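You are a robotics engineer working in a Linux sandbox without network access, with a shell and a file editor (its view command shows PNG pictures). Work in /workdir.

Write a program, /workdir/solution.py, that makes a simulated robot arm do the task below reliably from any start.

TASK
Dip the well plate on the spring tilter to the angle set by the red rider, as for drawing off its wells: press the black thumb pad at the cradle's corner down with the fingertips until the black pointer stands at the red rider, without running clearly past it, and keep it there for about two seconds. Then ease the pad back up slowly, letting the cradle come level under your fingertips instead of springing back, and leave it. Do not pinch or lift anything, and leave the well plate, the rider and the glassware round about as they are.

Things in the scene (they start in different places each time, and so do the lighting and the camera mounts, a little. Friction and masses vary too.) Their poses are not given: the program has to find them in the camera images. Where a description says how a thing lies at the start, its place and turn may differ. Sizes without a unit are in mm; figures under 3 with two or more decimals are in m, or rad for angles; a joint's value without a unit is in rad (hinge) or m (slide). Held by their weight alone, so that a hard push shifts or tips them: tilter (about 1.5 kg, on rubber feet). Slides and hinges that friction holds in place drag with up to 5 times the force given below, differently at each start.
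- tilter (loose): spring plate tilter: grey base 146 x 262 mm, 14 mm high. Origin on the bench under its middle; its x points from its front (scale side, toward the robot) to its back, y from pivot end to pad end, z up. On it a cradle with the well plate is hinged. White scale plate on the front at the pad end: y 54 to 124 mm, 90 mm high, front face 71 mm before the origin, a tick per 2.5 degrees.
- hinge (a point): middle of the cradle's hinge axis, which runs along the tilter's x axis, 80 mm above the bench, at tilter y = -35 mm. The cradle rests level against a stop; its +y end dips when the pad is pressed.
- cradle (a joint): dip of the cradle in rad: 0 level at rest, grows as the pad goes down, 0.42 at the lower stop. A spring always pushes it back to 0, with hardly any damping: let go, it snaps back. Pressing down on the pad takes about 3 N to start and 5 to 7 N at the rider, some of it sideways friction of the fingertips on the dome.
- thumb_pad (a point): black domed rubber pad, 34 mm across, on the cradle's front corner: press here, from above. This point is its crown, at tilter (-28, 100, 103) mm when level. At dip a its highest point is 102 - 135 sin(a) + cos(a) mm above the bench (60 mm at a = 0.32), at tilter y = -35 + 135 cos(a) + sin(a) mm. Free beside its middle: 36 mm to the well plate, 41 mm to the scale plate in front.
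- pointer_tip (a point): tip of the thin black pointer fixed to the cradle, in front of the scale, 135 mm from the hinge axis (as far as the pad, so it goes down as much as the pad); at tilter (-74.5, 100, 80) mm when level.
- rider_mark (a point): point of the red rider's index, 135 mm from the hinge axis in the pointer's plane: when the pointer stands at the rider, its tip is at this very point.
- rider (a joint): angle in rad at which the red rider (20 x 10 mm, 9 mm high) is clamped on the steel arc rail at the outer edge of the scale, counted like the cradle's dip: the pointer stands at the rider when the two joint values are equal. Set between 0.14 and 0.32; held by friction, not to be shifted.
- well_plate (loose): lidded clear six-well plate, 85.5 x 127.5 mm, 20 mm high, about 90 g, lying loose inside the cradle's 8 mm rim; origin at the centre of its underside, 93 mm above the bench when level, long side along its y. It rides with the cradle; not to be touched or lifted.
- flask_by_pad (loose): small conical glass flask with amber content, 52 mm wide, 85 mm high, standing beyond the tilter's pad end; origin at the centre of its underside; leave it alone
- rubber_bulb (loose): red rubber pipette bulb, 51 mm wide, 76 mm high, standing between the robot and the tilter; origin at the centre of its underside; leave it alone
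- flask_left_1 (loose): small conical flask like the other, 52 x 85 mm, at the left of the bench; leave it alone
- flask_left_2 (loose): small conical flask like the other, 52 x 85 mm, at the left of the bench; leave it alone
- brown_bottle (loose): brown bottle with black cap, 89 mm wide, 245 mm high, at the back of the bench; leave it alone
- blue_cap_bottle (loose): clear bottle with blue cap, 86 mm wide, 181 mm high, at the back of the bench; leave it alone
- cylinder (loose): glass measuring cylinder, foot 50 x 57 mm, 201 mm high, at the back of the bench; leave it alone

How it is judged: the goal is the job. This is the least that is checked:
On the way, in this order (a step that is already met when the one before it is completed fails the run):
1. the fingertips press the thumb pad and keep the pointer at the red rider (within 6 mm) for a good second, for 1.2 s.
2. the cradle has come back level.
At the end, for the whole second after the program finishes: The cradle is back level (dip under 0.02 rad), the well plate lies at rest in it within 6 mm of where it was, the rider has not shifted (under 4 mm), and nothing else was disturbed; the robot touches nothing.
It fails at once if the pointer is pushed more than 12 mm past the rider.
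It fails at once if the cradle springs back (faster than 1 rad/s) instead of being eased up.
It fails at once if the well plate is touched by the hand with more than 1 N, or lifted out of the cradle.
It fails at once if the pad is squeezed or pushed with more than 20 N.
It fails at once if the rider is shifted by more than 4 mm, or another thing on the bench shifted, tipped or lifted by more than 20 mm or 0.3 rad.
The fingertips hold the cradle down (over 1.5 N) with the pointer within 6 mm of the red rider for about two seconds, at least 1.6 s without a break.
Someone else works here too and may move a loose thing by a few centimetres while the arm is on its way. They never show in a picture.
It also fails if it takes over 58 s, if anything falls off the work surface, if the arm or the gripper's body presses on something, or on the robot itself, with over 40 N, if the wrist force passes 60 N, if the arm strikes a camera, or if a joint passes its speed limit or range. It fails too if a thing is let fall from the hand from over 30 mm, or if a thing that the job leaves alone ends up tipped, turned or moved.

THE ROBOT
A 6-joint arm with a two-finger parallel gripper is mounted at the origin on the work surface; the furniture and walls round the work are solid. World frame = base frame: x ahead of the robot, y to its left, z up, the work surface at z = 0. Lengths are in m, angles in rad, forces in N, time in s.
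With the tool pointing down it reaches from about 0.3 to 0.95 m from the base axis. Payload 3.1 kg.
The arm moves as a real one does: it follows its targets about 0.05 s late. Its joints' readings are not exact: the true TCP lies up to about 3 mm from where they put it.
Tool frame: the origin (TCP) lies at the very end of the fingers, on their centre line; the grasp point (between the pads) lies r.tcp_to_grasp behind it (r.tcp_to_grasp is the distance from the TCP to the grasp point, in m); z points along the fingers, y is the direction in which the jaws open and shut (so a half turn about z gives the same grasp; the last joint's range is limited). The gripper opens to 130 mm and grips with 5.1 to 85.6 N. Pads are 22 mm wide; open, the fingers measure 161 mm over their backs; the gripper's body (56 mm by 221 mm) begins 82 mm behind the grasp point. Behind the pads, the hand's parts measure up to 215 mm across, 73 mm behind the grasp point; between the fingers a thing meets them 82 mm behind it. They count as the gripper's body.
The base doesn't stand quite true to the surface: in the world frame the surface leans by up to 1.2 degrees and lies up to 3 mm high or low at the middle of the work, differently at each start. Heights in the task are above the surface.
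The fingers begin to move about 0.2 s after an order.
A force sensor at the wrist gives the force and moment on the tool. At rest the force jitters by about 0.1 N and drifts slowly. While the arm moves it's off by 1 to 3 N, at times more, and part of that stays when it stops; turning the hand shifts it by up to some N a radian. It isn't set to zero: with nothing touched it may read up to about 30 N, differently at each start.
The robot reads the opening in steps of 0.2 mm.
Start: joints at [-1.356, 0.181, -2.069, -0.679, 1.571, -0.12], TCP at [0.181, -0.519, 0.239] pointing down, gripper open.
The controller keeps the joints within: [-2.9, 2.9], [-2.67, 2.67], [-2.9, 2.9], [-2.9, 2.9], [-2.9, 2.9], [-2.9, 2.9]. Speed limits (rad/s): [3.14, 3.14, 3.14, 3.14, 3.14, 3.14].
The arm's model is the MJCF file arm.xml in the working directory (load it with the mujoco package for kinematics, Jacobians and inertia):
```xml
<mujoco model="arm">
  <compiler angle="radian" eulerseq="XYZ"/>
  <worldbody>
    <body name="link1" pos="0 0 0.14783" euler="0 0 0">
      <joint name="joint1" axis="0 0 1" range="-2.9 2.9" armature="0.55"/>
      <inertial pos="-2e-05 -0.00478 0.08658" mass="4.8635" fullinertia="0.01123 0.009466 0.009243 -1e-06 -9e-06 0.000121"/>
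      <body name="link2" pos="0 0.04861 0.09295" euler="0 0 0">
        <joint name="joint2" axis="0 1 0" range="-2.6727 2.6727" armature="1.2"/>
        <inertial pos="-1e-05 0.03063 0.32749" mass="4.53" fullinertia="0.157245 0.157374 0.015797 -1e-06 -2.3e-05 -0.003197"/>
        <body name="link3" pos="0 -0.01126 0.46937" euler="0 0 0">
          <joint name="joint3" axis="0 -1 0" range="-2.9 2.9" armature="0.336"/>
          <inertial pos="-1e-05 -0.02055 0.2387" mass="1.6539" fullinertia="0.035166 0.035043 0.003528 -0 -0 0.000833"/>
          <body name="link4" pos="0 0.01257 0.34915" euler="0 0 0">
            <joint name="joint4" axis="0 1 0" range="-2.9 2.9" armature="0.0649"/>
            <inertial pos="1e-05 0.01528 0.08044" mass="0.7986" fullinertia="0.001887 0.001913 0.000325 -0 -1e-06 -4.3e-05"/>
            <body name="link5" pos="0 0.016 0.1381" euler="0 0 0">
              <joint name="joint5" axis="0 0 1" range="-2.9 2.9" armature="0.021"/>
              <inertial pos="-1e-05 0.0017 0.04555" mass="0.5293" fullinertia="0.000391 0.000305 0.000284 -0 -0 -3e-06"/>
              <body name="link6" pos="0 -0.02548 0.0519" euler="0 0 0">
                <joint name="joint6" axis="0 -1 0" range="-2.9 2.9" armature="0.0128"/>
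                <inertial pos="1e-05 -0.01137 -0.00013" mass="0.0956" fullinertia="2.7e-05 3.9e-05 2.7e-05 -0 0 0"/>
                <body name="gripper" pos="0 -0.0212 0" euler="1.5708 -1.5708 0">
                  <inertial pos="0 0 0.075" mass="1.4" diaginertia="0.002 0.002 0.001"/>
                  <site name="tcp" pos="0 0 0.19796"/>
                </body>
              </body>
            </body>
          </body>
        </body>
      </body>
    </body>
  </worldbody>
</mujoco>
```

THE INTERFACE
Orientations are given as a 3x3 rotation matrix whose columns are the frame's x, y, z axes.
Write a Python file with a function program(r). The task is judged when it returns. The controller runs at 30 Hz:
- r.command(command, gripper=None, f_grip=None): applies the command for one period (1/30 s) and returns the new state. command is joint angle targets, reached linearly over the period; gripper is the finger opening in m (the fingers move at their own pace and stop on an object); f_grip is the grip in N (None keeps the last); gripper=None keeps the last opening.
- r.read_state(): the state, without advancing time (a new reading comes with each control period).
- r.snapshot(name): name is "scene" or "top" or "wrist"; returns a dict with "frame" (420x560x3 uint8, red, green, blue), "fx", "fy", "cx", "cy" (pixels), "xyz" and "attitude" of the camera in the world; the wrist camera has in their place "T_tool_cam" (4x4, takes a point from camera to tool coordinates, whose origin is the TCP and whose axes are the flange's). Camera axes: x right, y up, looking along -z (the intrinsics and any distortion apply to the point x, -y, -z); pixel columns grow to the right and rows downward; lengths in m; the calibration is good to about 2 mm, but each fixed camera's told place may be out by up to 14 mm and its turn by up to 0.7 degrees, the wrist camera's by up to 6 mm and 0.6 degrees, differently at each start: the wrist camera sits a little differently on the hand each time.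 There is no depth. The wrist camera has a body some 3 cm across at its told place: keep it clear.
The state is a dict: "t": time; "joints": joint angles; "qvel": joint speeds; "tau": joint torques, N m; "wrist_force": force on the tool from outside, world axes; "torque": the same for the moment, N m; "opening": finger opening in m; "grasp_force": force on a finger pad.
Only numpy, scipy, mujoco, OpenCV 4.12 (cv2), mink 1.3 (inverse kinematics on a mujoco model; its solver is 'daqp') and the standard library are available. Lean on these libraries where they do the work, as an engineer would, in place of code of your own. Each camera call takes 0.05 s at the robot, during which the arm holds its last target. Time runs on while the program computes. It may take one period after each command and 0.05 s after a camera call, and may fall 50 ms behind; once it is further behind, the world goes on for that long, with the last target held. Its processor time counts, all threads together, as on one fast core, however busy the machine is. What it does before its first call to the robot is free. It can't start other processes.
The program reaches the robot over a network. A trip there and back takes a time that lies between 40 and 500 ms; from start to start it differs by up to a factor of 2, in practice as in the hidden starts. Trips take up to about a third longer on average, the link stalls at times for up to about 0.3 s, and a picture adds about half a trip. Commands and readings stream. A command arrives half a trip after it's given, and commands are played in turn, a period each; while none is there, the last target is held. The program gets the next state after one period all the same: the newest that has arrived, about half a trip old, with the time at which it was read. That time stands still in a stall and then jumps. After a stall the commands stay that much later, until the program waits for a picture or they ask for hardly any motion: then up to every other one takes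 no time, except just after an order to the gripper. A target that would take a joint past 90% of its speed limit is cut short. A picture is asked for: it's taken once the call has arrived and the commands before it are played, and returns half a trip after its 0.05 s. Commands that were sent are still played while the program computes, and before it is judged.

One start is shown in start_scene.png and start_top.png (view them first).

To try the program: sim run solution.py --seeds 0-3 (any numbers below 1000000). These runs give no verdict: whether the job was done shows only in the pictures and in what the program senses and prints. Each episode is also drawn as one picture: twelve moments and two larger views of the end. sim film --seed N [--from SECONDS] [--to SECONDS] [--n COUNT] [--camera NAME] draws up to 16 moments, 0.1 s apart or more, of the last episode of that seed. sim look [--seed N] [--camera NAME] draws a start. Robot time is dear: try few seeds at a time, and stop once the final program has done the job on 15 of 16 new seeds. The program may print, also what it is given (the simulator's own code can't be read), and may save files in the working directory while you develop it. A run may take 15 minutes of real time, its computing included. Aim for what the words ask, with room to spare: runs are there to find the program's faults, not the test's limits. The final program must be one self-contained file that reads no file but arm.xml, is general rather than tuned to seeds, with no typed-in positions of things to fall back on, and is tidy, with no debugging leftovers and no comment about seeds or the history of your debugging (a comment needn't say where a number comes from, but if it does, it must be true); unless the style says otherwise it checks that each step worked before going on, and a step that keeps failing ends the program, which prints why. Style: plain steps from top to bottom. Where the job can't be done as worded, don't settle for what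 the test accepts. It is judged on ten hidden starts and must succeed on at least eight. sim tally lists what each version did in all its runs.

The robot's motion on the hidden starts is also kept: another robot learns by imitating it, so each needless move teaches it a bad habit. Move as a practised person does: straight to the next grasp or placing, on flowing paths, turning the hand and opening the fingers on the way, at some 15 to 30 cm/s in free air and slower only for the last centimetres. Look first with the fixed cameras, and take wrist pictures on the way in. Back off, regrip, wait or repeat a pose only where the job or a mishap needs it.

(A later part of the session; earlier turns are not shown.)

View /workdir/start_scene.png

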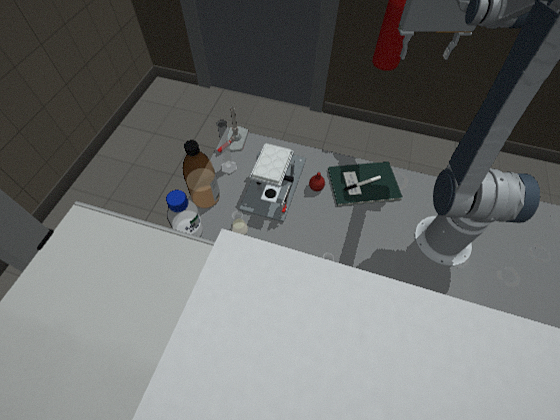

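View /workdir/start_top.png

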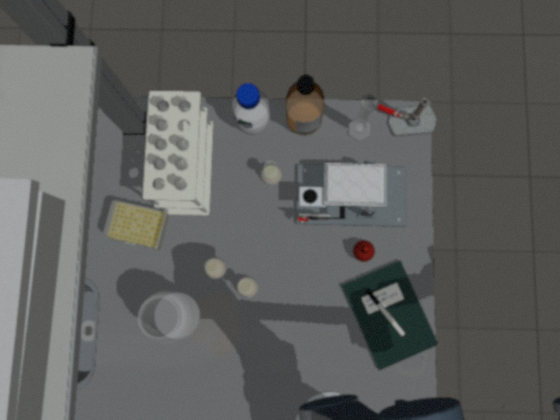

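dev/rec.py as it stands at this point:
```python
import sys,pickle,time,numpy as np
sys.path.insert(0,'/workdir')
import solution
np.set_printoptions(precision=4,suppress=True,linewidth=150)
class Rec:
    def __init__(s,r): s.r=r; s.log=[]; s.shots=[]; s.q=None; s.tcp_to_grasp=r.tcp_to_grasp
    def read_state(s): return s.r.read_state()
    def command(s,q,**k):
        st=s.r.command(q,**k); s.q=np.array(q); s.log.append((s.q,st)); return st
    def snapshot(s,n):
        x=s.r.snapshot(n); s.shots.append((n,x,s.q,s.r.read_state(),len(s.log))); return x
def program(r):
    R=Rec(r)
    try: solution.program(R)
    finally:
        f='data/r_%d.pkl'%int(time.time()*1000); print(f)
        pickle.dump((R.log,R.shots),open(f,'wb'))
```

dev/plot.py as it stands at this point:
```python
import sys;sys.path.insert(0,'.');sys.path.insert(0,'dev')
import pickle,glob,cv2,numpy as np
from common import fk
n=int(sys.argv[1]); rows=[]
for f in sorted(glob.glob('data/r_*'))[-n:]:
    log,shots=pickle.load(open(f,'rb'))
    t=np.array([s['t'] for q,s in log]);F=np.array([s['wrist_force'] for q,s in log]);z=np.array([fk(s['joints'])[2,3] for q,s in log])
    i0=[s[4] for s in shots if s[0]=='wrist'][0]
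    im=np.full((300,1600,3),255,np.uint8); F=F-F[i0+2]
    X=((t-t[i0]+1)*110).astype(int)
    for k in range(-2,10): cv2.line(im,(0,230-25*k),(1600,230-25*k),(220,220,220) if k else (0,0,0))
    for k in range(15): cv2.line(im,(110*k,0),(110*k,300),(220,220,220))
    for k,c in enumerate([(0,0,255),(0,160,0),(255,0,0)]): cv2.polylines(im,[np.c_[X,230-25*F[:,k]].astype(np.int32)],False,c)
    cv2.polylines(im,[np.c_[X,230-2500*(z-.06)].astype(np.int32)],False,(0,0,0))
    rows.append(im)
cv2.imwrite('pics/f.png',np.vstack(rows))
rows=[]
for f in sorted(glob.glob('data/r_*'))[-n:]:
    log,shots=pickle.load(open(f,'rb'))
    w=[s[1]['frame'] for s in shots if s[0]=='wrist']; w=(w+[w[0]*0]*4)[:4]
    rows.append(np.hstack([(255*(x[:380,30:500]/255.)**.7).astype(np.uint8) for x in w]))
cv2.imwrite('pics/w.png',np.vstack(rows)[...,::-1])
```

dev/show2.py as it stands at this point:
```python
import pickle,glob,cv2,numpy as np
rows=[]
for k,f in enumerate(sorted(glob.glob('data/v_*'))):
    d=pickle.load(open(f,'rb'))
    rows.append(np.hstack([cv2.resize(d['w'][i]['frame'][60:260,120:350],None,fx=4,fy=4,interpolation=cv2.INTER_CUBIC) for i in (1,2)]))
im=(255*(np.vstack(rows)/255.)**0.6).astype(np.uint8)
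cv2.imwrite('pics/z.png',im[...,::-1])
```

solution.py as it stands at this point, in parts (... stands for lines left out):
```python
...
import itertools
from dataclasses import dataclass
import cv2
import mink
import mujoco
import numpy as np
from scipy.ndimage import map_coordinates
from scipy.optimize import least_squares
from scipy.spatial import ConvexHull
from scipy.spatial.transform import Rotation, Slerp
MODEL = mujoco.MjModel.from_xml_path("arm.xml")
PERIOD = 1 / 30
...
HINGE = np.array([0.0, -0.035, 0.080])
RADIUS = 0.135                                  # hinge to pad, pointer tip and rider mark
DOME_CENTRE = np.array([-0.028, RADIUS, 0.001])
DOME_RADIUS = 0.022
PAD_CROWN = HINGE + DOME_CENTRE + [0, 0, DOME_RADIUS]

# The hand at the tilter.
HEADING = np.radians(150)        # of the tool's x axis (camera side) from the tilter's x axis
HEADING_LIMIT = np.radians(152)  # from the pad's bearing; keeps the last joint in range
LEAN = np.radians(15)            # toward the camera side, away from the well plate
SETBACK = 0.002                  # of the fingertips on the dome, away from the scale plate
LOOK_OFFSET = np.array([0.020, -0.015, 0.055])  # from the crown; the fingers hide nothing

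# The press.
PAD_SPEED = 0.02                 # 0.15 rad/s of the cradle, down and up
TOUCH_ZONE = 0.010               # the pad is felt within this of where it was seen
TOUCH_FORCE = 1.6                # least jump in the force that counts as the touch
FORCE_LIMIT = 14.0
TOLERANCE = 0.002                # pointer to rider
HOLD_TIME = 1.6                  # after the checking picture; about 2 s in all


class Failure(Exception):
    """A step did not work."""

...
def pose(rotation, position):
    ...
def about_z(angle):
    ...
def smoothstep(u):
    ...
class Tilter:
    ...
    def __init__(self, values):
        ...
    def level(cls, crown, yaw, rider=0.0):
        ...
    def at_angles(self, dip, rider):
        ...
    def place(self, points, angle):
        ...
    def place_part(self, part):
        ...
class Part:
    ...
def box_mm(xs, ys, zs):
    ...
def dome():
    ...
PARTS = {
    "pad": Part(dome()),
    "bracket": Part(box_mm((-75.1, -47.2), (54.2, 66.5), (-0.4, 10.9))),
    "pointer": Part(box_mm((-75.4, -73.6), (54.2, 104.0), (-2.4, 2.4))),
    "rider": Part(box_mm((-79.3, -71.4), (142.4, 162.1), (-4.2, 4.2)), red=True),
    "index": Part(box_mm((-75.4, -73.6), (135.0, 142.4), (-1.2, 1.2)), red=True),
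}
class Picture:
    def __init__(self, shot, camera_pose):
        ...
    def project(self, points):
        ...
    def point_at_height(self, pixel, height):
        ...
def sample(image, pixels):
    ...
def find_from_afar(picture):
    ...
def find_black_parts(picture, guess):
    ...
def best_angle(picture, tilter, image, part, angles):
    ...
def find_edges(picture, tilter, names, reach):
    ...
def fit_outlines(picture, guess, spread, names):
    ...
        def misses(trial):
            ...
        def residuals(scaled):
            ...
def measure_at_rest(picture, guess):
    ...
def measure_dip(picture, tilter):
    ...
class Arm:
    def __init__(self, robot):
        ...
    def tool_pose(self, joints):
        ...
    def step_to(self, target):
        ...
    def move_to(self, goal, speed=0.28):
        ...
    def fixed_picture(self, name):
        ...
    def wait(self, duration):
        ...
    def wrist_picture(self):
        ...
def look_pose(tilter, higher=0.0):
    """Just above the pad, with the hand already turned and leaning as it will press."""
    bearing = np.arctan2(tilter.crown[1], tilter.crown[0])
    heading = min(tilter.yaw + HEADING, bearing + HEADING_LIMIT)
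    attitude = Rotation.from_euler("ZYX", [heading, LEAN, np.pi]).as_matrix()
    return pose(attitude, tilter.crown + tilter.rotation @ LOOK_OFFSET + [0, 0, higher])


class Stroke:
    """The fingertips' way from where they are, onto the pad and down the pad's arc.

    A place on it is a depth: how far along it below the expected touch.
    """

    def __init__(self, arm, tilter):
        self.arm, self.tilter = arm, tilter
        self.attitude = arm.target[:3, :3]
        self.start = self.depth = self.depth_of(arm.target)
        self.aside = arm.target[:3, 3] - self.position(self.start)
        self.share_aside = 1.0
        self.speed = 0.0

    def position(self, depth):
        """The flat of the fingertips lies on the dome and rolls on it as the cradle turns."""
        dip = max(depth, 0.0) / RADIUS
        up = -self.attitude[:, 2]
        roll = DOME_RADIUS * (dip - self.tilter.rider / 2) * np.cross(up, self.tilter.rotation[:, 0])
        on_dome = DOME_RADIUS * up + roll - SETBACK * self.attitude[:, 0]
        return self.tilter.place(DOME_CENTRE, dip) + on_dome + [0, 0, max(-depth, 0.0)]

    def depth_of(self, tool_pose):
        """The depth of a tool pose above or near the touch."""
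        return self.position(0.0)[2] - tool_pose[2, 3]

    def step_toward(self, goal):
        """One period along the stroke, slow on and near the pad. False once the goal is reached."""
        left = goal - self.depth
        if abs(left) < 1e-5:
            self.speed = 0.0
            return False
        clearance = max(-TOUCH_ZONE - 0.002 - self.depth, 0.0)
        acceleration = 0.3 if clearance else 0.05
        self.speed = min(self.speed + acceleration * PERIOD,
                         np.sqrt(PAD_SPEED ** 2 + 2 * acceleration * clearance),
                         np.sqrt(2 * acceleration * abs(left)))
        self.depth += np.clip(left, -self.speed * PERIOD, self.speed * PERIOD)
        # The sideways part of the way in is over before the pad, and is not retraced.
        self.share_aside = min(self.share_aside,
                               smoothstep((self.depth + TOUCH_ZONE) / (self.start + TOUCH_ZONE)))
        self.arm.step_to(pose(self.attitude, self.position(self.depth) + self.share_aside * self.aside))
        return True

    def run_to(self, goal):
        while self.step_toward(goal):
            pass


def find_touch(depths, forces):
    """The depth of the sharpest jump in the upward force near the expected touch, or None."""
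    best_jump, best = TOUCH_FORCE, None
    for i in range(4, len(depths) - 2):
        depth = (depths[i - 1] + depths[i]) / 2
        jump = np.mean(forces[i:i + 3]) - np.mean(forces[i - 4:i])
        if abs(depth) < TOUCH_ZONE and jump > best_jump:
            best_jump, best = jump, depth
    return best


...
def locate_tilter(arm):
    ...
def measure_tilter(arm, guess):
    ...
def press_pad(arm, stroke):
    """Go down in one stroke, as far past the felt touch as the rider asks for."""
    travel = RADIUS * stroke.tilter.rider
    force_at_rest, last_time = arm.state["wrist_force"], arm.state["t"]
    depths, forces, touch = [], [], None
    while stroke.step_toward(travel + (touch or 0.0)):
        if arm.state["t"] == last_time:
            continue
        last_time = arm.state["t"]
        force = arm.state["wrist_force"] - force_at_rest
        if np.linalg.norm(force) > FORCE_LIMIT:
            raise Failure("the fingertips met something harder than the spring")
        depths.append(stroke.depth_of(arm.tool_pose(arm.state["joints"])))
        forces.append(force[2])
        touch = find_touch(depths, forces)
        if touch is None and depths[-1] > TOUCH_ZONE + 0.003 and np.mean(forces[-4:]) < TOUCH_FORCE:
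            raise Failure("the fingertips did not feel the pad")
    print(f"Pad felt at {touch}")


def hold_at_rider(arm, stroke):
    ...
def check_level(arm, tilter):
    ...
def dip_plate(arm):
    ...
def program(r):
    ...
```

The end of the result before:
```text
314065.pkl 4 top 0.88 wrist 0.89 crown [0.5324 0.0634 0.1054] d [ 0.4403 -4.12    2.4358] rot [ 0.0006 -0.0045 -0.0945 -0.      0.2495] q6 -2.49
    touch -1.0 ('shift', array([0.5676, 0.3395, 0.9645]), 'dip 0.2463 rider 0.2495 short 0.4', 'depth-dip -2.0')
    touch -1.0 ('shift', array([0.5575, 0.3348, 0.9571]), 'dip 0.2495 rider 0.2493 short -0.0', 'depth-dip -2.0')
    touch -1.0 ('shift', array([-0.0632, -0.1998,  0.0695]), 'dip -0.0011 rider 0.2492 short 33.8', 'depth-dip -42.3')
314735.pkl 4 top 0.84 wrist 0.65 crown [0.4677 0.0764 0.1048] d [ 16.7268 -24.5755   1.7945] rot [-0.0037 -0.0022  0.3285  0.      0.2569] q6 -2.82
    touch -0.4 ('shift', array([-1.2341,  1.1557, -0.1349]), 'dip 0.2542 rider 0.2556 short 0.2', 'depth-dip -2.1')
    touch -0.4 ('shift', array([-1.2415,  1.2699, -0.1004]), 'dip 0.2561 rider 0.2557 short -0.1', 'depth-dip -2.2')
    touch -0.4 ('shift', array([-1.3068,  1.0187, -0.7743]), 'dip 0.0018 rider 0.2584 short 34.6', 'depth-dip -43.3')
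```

```bash
cd /workdir; python - <<'E'
s=open('solution.py').read()
s=s.replace("np.radians(152)","np.radians(150)")
s=s.replace('''        self.attitude = arm.target[:3, :3]
        self.start = self.depth = self.depth_of(arm.target)
        self.aside = arm.target[:3, 3] - self.position(self.start)
''','''        self.attitude = look_pose(tilter)[:3, :3]
        self.start = self.depth = self.depth_of(arm.target)
        self.aside = arm.target[:3, 3] - self.position(self.start)
        self.turn = Slerp([0, 1], Rotation.from_matrix([self.attitude, arm.target[:3, :3]]))
''')
s=s.replace('''        # The sideways part of the way in is over before the pad, and is not retraced.
''','''        # The hand lines up with the pad on the way down, and stays so on the way up.
''')
s=s.replace('''        self.arm.step_to(pose(self.attitude, self.position(self.depth) + self.share_aside * self.aside))
''','''        self.arm.step_to(pose(self.turn(self.share_aside).as_matrix(),
                              self.position(self.depth) + self.share_aside * self.aside))
''')
open('solution.py','w').write(s)
E
sim run dev/rec.py --seeds 4-7; python dev/replay.py 4; python dev/plot.py 4
```

View /workdir/pics/f.png

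View /workdir/pics/w.png

```text
seed 4: ran (15.02 s, 0.16 s of it while the program computed)
  peaks (forces smoothed over 0.04 s; joint_speed as a share of its limit): {'wrist_N': 9.86, 'joint_speed': 0.34}
  printed:
    Pad felt at -0.007208448794502803
    Held at 0.321 rad, the rider being at 0.310 rad.
    The cradle is level again (0.000 rad).
    data/r_1799226520711.pkl
seed 5: ran (12.5 s, 0.21 s of it while the program computed)
  peaks (forces smoothed over 0.04 s; joint_speed as a share of its limit): {'wrist_N': 5.74, 'joint_speed': 0.35}
  printed:
    Pad felt at -0.005864868633232476
    Held at 0.173 rad, the rider being at 0.160 rad.
    The cradle is level again (0.007 rad).
    data/r_1799226513634.pkl
seed 6: ran (14.97 s, 0.21 s of it while the program computed)
  peaks (forces smoothed over 0.04 s; joint_speed as a share of its limit): {'wrist_N': 7.27, 'joint_speed': 0.35}
  printed:
    Pad felt at 0.0021660135782809453
    Held at 0.285 rad, the rider being at 0.274 rad.
    The cradle is level again (0.001 rad).
    data/r_1799226518091.pkl
seed 7: ran (15.26 s, 0.21 s of it while the program computed)
  peaks (forces smoothed over 0.04 s; joint_speed as a share of its limit): {'wrist_N': 6.1, 'joint_speed': 0.36}
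  printed:
    Pad felt at -0.0017903350364919246
    Held at 0.300 rad, the rider being at 0.294 rad.
    The cradle is level again (0.003 rad).
    data/r_1799226522735.pkl
seed 4 drawn, picture: /workdir/pics/film_10_4.png
seed 5 drawn, picture: /workdir/pics/film_10_5.png
seed 6 drawn, picture: /workdir/pics/film_10_6.png
seed 7 drawn, picture: /workdir/pics/film_10_7.png
4 run
513634.pkl 3 top 0.82 wrist 0.81 crown [0.526  0.0653 0.096 ] d [ 4.9901  0.2956 -7.0419] rot [ 0.0067 -0.007   0.0162 -0.      0.1607] q6 -2.60
    touch -5.9 ('shift', array([-0.9434, -0.3529,  0.3066]), 'dip 0.1726 rider 0.1599 short -1.7', 'depth-dip -7.6')
    touch -5.9 ('shift', array([-0.7682, -0.0338, -0.1048]), 'dip 0.0070 rider 0.1614 short 20.8', 'depth-dip -56.0')
518091.pkl 3 top 0.82 wrist 0.85 crown [0.5072 0.1399 0.1087] d [5.9231 3.2798 5.75  ] rot [ 0.0021  0.0003  0.0697 -0.      0.2745] q6 -2.56
    touch 2.2 ('shift', array([-1.4662,  0.5155,  0.3373]), 'dip 0.2846 rider 0.2744 short -1.4', 'depth-dip 0.8')
    touch 2.2 ('shift', array([-1.5993,  0.6883, -0.3218]), 'dip 0.0009 rider 0.2774 short 37.3', 'depth-dip -55.1')
520711.pkl 3 top 0.81 wrist 0.73 crown [0.5019 0.0434 0.1007] d [18.9524 -7.9565 -2.2768] rot [-0.0018 -0.0057 -0.0553  0.      0.3102] q6 -2.57
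    touch -7.2 ('shift', array([-1.3537,  2.5605,  0.0326]), 'dip 0.3209 rider 0.3104 short -1.4', 'depth-dip -8.5')
    touch -7.2 ('shift', array([-1.4234,  0.9261, -0.5808]), 'dip 0.0002 rider 0.3136 short 42.3', 'depth-dip -55.0')
522735.pkl 3 top 0.84 wrist 0.84 crown [0.5492 0.0536 0.1039] d [ 1.1868 -5.3546  0.8759] rot [ 0.0058 -0.0152 -0.0008 -0.      0.293 ] q6 -2.61
    touch -1.8 ('shift', array([-1.1279,  1.1238, -0.103 ]), 'dip 0.3000 rider 0.2942 short -0.8', 'depth-dip -2.7')
    touch -1.8 ('shift', array([-1.3053,  0.6796, -0.2135]), 'dip 0.0034 rider 0.2948 short 39.3', 'depth-dip -55.5')
```

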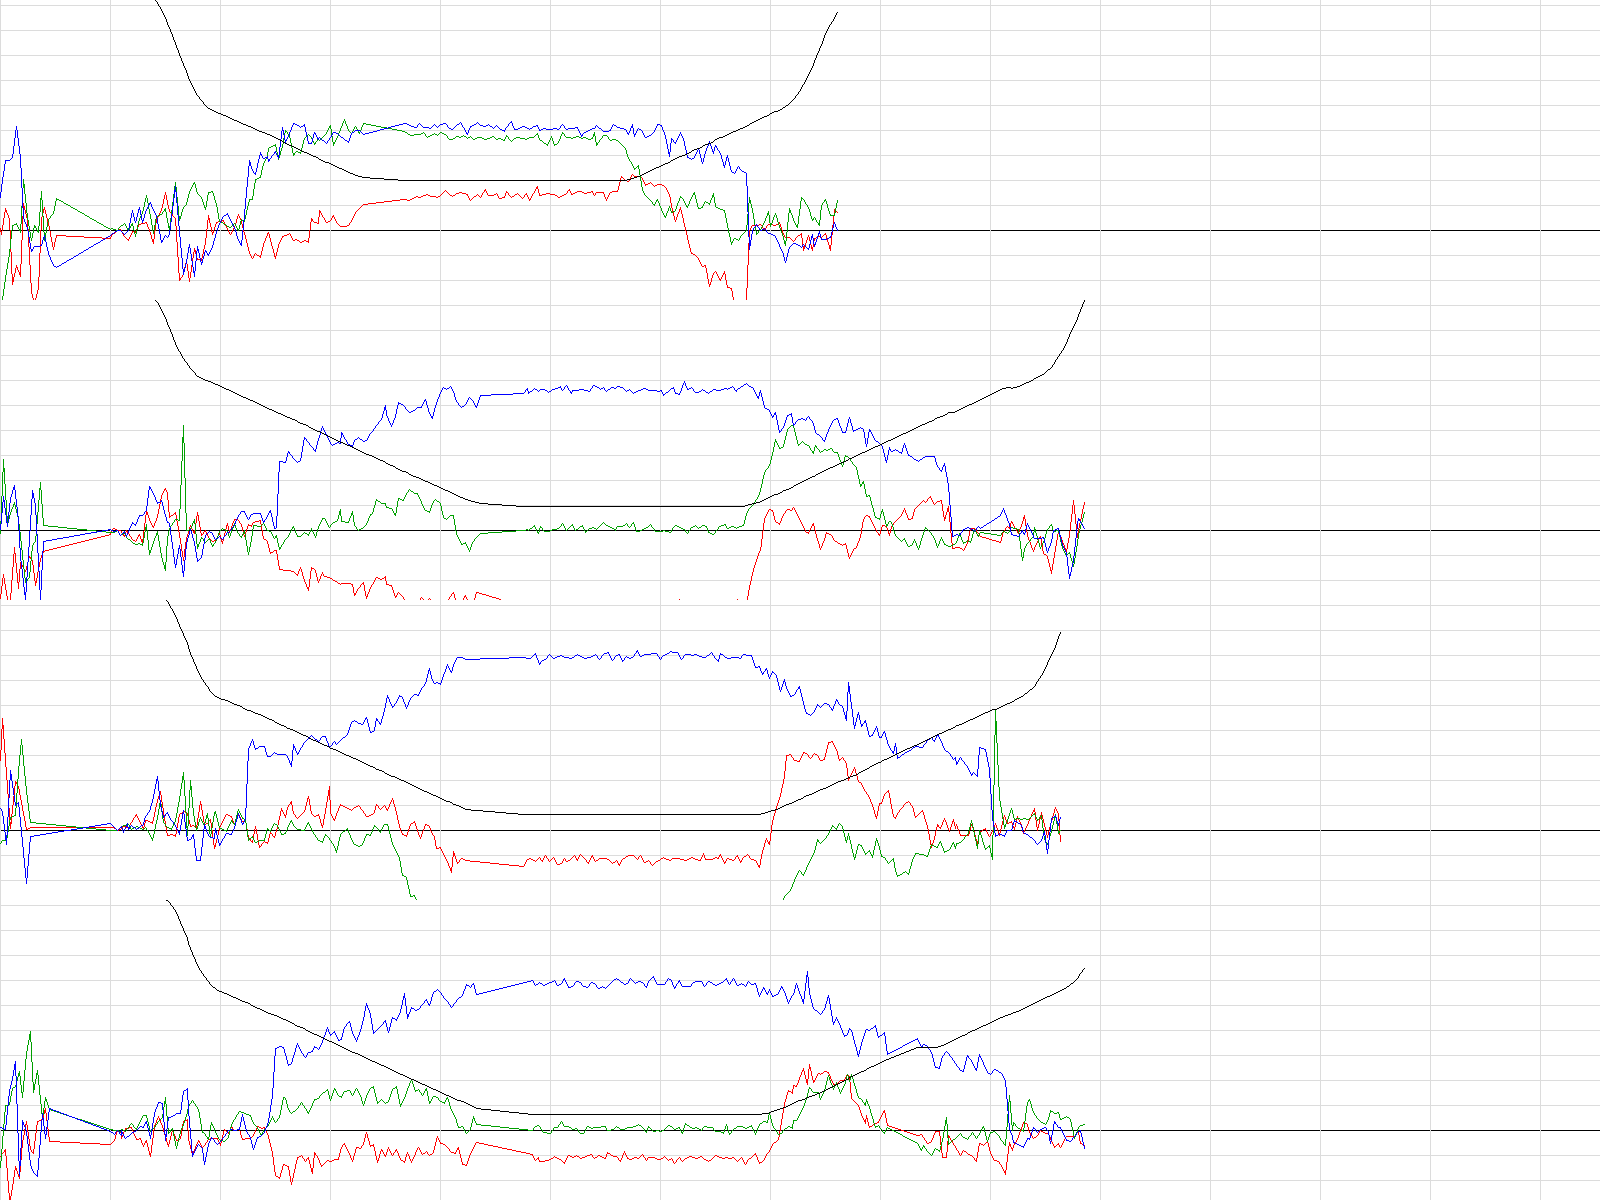

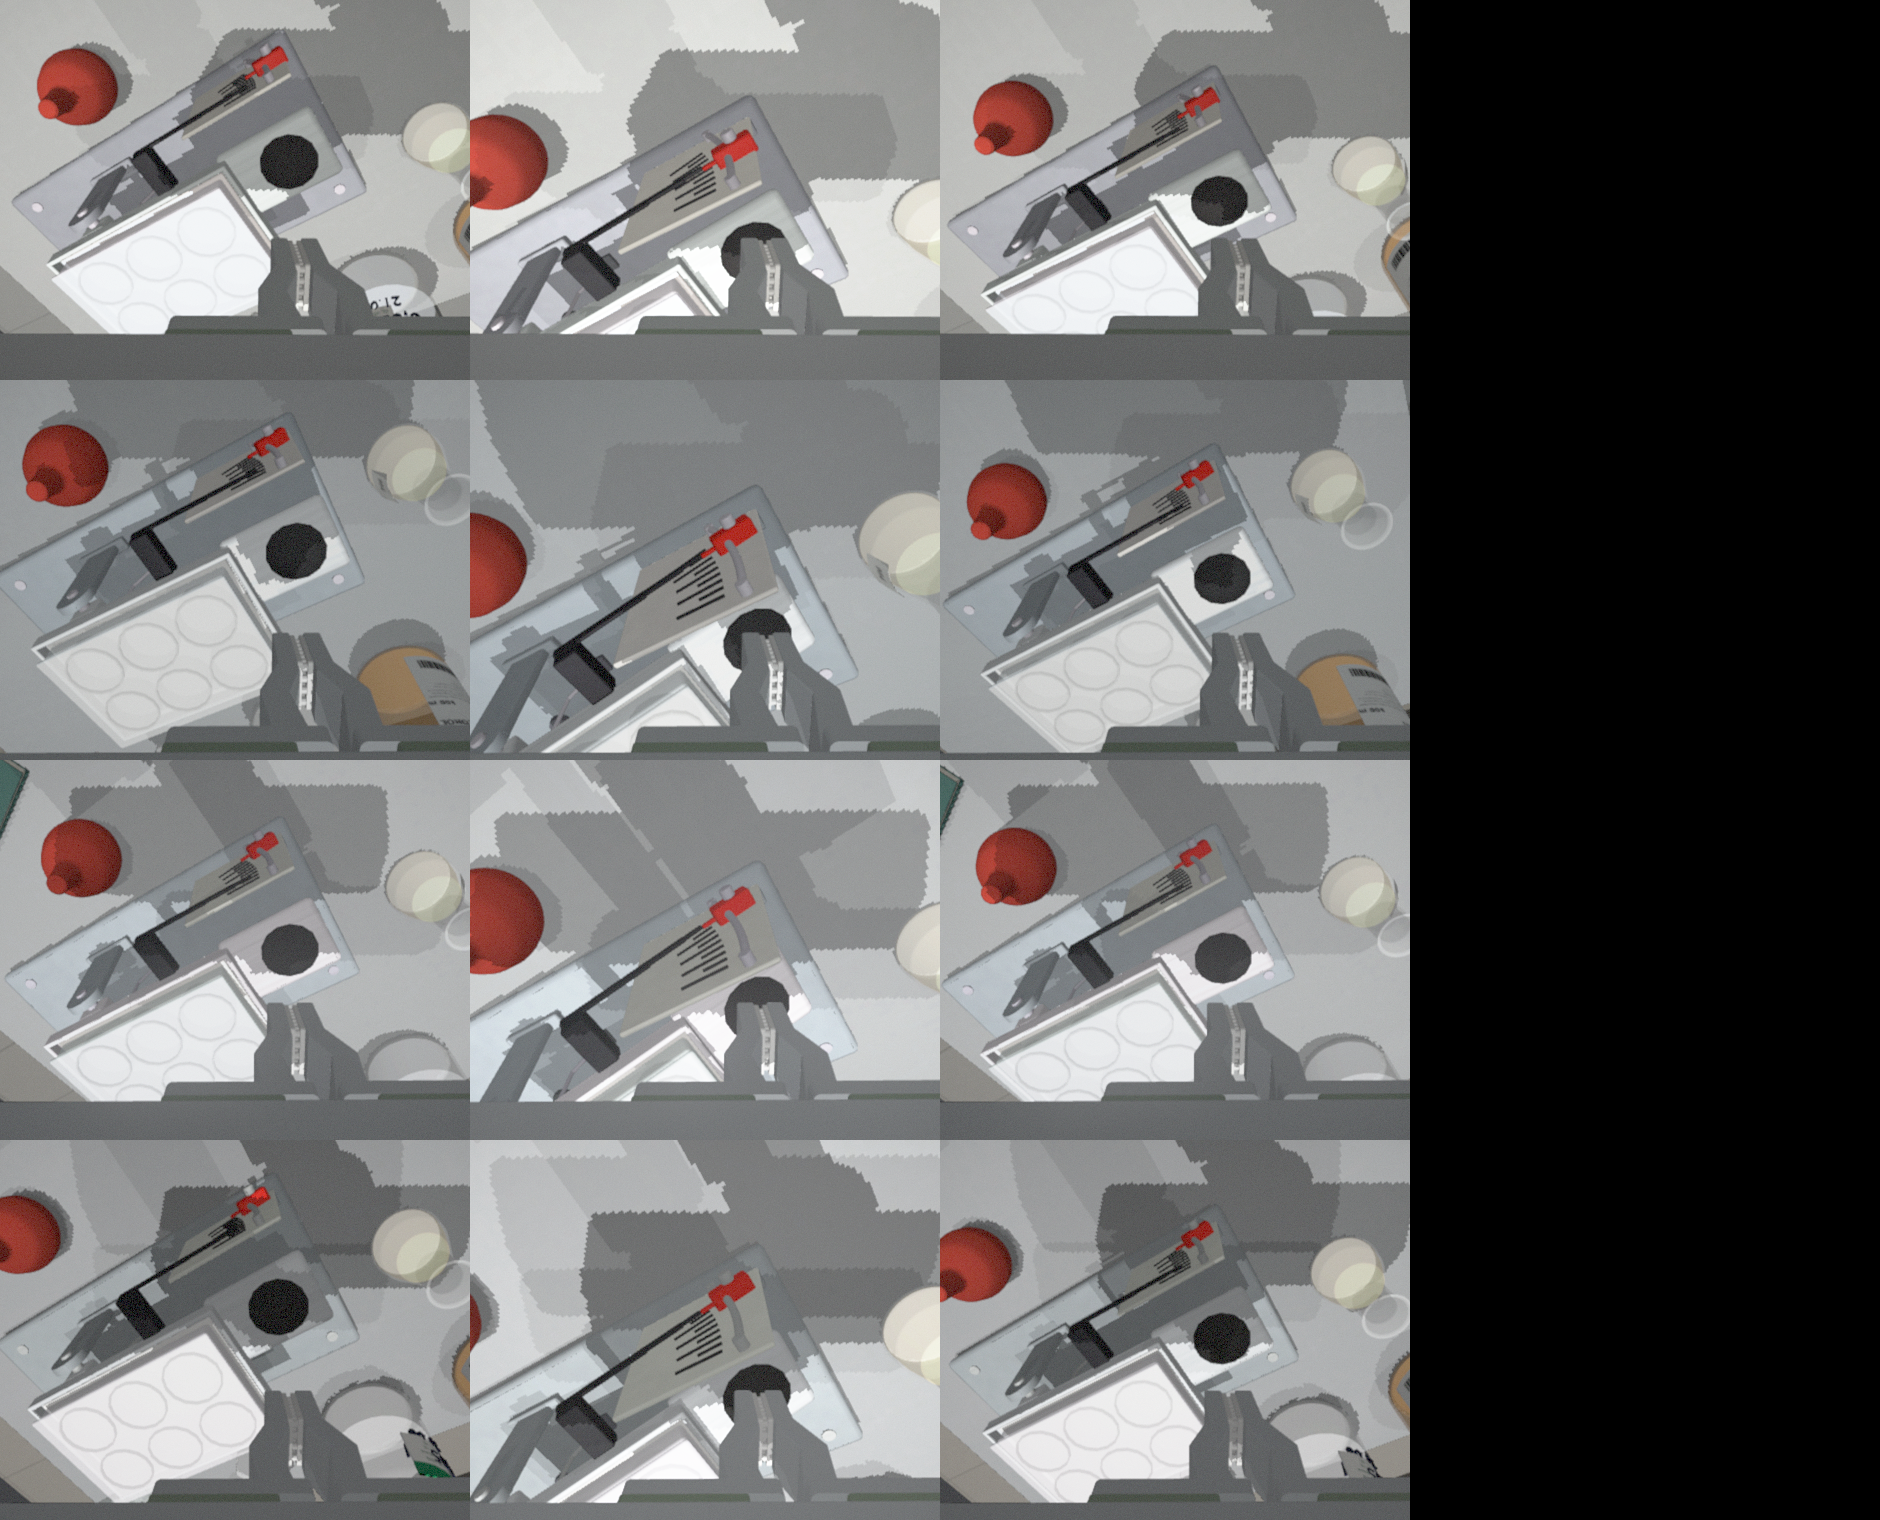

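```bash
cd /workdir; python - <<'E'
s=open('solution.py').read()
a=s.index('class Stroke:'); b=s.index('    def run_to')
s=s[:a]+'''class Stroke:
    """The fingertips' way from where they are, onto the pad and down the pad's arc.

    A place on it is a depth: how far along it below the touch that the camera expects.
    """

    def __init__(self, arm, tilter):
        self.arm, self.tilter = arm, tilter
        self.attitude = look_pose(tilter)[:3, :3]
        self.touch = 0.0        # depth at which the pad was felt
        self.arc_start = 0.0    # follows it gradually, so that the path has no jump
        self.expected_height = self.position(0.0)[2]
        self.start = self.depth = self.depth_of(arm.target)
        self.speed = 0.0
        # The hand lines up with the pad on the way down, and stays so on the way up.
        self.aside = arm.target[:3, 3] - self.position(self.start)
        self.turn = Slerp([0, 1], Rotation.from_matrix([self.attitude, arm.target[:3, :3]]))
        self.off_line = 1.0

    def position(self, depth):
        """The flat of the fingertips lies on the dome and rolls on it as the cradle turns."""
        dip = max(depth - self.arc_start, 0.0) / RADIUS
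        up = -self.attitude[:, 2]
        roll = DOME_RADIUS * (dip - self.tilter.rider / 2) * np.cross(up, self.tilter.rotation[:, 0])
        on_dome = DOME_RADIUS * up + roll - SETBACK * self.attitude[:, 0]
        return self.tilter.place(DOME_CENTRE, dip) + on_dome - [0, 0, min(depth, self.arc_start)]

    def depth_of(self, tool_pose):
        """The depth of a tool pose above or near the touch."""
        return self.expected_height - tool_pose[2, 3]

    def step_toward(self, goal):
        """One period along the stroke, slow on and near the pad. False once the goal is reached."""
        left = goal - self.depth
        if abs(left) < 1e-5:
            self.speed = 0.0
            return False
        clearance = max(-TOUCH_ZONE - 0.001 - self.depth, 0.0)
        acceleration = 0.3 if clearance else 0.05
        self.speed = min(self.speed + acceleration * PERIOD,
                         np.sqrt(PAD_SPEED ** 2 + 2 * acceleration * clearance),
                         np.sqrt(2 * acceleration * abs(left)))
        self.depth += np.clip(left, -self.speed * PERIOD, self.speed * PERIOD)
        self.arc_start += np.clip(self.touch - self.arc_start, -0.001, 0.001)
        self.off_line = min(self.off_line,
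                            smoothstep((self.depth + TOUCH_ZONE) / (self.start + TOUCH_ZONE)))
        self.arm.step_to(pose(self.turn(self.off_line).as_matrix(),
                              self.position(self.depth) + self.off_line * self.aside))
        return True

'''+s[b:]
s=s.replace("TOUCH_ZONE = 0.010 ","TOUCH_ZONE = 0.013 ")
s=s.replace('''FORCE_LIMIT = 14.0
''','''TOUCH_LAG = 0.0012               # the jump shows about this far past the touch
FORCE_LIMIT = 15.0
''')
s=s.replace('''    depths, forces, touch = [], [], None
    while stroke.step_toward(travel + (touch or 0.0)):''','''    depths, forces = [], []
    while stroke.step_toward(stroke.touch + travel):''')
s=s.replace('''        if touch is None and depths[-1] > TOUCH_ZONE + 0.003 and np.mean(forces[-4:]) < TOUCH_FORCE:
            raise Failure("the fingertips did not feel the pad")
    print(f"Pad felt at {touch}")
''','''        if touch is not None:
            stroke.touch = touch
        elif depths[-1] > TOUCH_ZONE + 0.003 and np.mean(forces[-4:]) < TOUCH_FORCE:
            raise Failure("the fingertips did not feel the pad")
''')
s=s.replace("best_jump, best = jump, depth\n","best_jump, best = jump, depth - TOUCH_LAG\n")
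s=s.replace('''    """The depth of the sharpest jump in the upward force near the expected touch, or None."""''','''    """The touch's depth, from the sharpest jump in the upward force; None if there is none."""''')
open('solution.py','w').write(s)
E
cat > dev/rect.py <<'E'
import sys;sys.path.insert(0,'.')
from solution import *
import pickle,glob
class R:
    def read_state(s): return {'joints':np.array([-1.356, 0.181, -2.069, -0.679, 1.571, -0.12]),'t':0}
arm=Arm(R()); ims=[]
for f in sorted(glob.glob('data/r_*'))[-int(sys.argv[1]):]:
    log,shots=pickle.load(open(f,'rb'))
    x=shots[0][1]; g=find_from_afar(Picture(x,pose(x['attitude'],x['xyz'])))
    W=[Picture(x,arm.tool_pose(q)@x['T_tool_cam']) for n,x,q,st,i in shots if n=='wrist']
    for w in W:
        ro=find_black_parts(w,g); t=ro and measure_at_rest(w,ro)
        if t: break
        g=ro or g
    p=W[-2]; m=measure_dip(p,t) or t
    Y,Z=np.meshgrid(np.arange(95,165,.15),np.arange(20,-20,-.15))
    P=m.place(np.stack([Y*0-74.5,Y,Z],-1).reshape(-1,3)/1e3,m.rider).reshape(*Y.shape,3)
    im=cv2.remap(p.frame,p.project(P).astype(np.float32),None,cv2.INTER_CUBIC); im=(255*(im/255.)**.6).astype(np.uint8)
    for z in(-6,0,6): 
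        for x0 in range(0,467,14): cv2.line(im,(x0,int((20-z)/.15)),(x0+4,int((20-z)/.15)),(0,255,255),1)
    cv2.putText(im,'%s short %.1f'%(f[-10:-4],135*(m.rider-m.dip)),(5,20),0,.6,(255,255,0),2); ims.append(im)
while len(ims)%4: ims.append(ims[0]*0)
cv2.imwrite('pics/z.png',np.vstack([np.hstack(ims[i:i+4]) for i in range(0,len(ims),4)])[...,::-1])
E
sim run dev/rec.py --seeds 8-11; python dev/replay.py 4; python dev/plot.py 4; python dev/rect.py 10
```

View /workdir/pics/z.png

View /workdir/pics/f.png

```text
seed 8: ran (13.52 s, 0.12 s of it while the program computed)
  peaks (forces smoothed over 0.04 s; joint_speed as a share of its limit): {'wrist_N': 7.16, 'joint_speed': 0.35}
  printed:
    Held at 0.162 rad, the rider being at 0.166 rad.
    The cradle is level again (-0.001 rad).
    data/r_1799226668263.pkl
seed 9: ran (13.02 s, 0.2 s of it while the program computed)
  peaks (forces smoothed over 0.04 s; joint_speed as a share of its limit): {'wrist_N': 4.52, 'joint_speed': 0.36}
  printed:
    Held at 0.169 rad, the rider being at 0.162 rad.
    The cradle is level again (0.009 rad).
    data/r_1799226668999.pkl
seed 10: ran (13.61 s, 0.11 s of it while the program computed)
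  peaks (forces smoothed over 0.04 s; joint_speed as a share of its limit): {'wrist_N': 7.88, 'joint_speed': 0.34}
  printed:
    Held at 0.241 rad, the rider being at 0.235 rad.
    The cradle is level again (-0.000 rad).
    data/r_1799226671697.pkl
seed 11: ran (13.23 s, 0.18 s of it while the program computed)
  peaks (forces smoothed over 0.04 s; joint_speed as a share of its limit): {'wrist_N': 5.61, 'joint_speed': 0.35}
  printed:
    Held at 0.203 rad, the rider being at 0.204 rad.
    The cradle is level again (0.003 rad).
    data/r_1799226672523.pkl
seed 8 drawn, picture: /workdir/pics/film_14_8.png
seed 9 drawn, picture: /workdir/pics/film_14_9.png
seed 10 drawn, picture: /workdir/pics/film_14_10.png
seed 11 drawn, picture: /workdir/pics/film_14_11.png
4 run
668263.pkl 3 top 0.85 wrist 0.84 crown [0.4587 0.1474 0.1029] d [ 7.1915  5.1917 -0.1374] rot [ 0.0006 -0.0059  0.247  -0.      0.1662] q6 -2.70
    touch -2.7 ('shift', array([-1.2283, -0.4251,  0.5844]), 'dip 0.1621 rider 0.1657 short 0.5', 'depth-dip -2.2')
    touch -2.7 ('shift', array([-1.113 ,  0.1822, -0.1776]), 'dip -0.0007 rider 0.1681 short 22.8', 'depth-dip -54.9')
668999.pkl 3 top 0.81 wrist 0.75 crown [0.5384 0.1084 0.1022] d [-9.1732 -6.7494 -0.75  ] rot [-0.0015  0.0013  0.2464  0.      0.1645] q6 -2.72
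    touch -1.6 ('shift', array([0.3359, 0.9917, 0.5765]), 'dip 0.1690 rider 0.1620 short -0.9', 'depth-dip -2.2')
    touch -1.6 ('shift', array([-0.0687,  1.996 , -0.1347]), 'dip 0.0091 rider 0.1658 short 21.1', 'depth-dip -56.3')
671697.pkl 3 top 0.90 wrist 0.80 crown [0.5194 0.0816 0.1005] d [  6.4479 -14.8123  -2.5077] rot [-0.     -0.0002 -0.0336  0.      0.237 ] q6 -2.50
    touch -7.4 ('shift', array([0.0564, 0.9555, 1.0024]), 'dip 0.2409 rider 0.2349 short -0.8', 'depth-dip -7.9')
    touch -7.4 ('shift', array([-0.1767,  0.7433, -0.0428]), 'dip -0.0004 rider 0.2371 short 32.1', 'depth-dip -54.9')
672523.pkl 3 top 0.88 wrist 0.70 crown [0.5001 0.0647 0.0989] d [27.0676 -1.8837 -4.0848] rot [-0.0006 -0.0237  0.213   0.      0.2034] q6 -2.74
    touch -5.4 ('shift', array([-1.7134, -0.3976, -0.0435]), 'dip 0.2030 rider 0.2038 short 0.1', 'depth-dip -5.3')
    touch -5.4 ('shift', array([-1.5572,  0.1903, -0.7538]), 'dip 0.0030 rider 0.2058 short 27.4', 'depth-dip -55.4')
```

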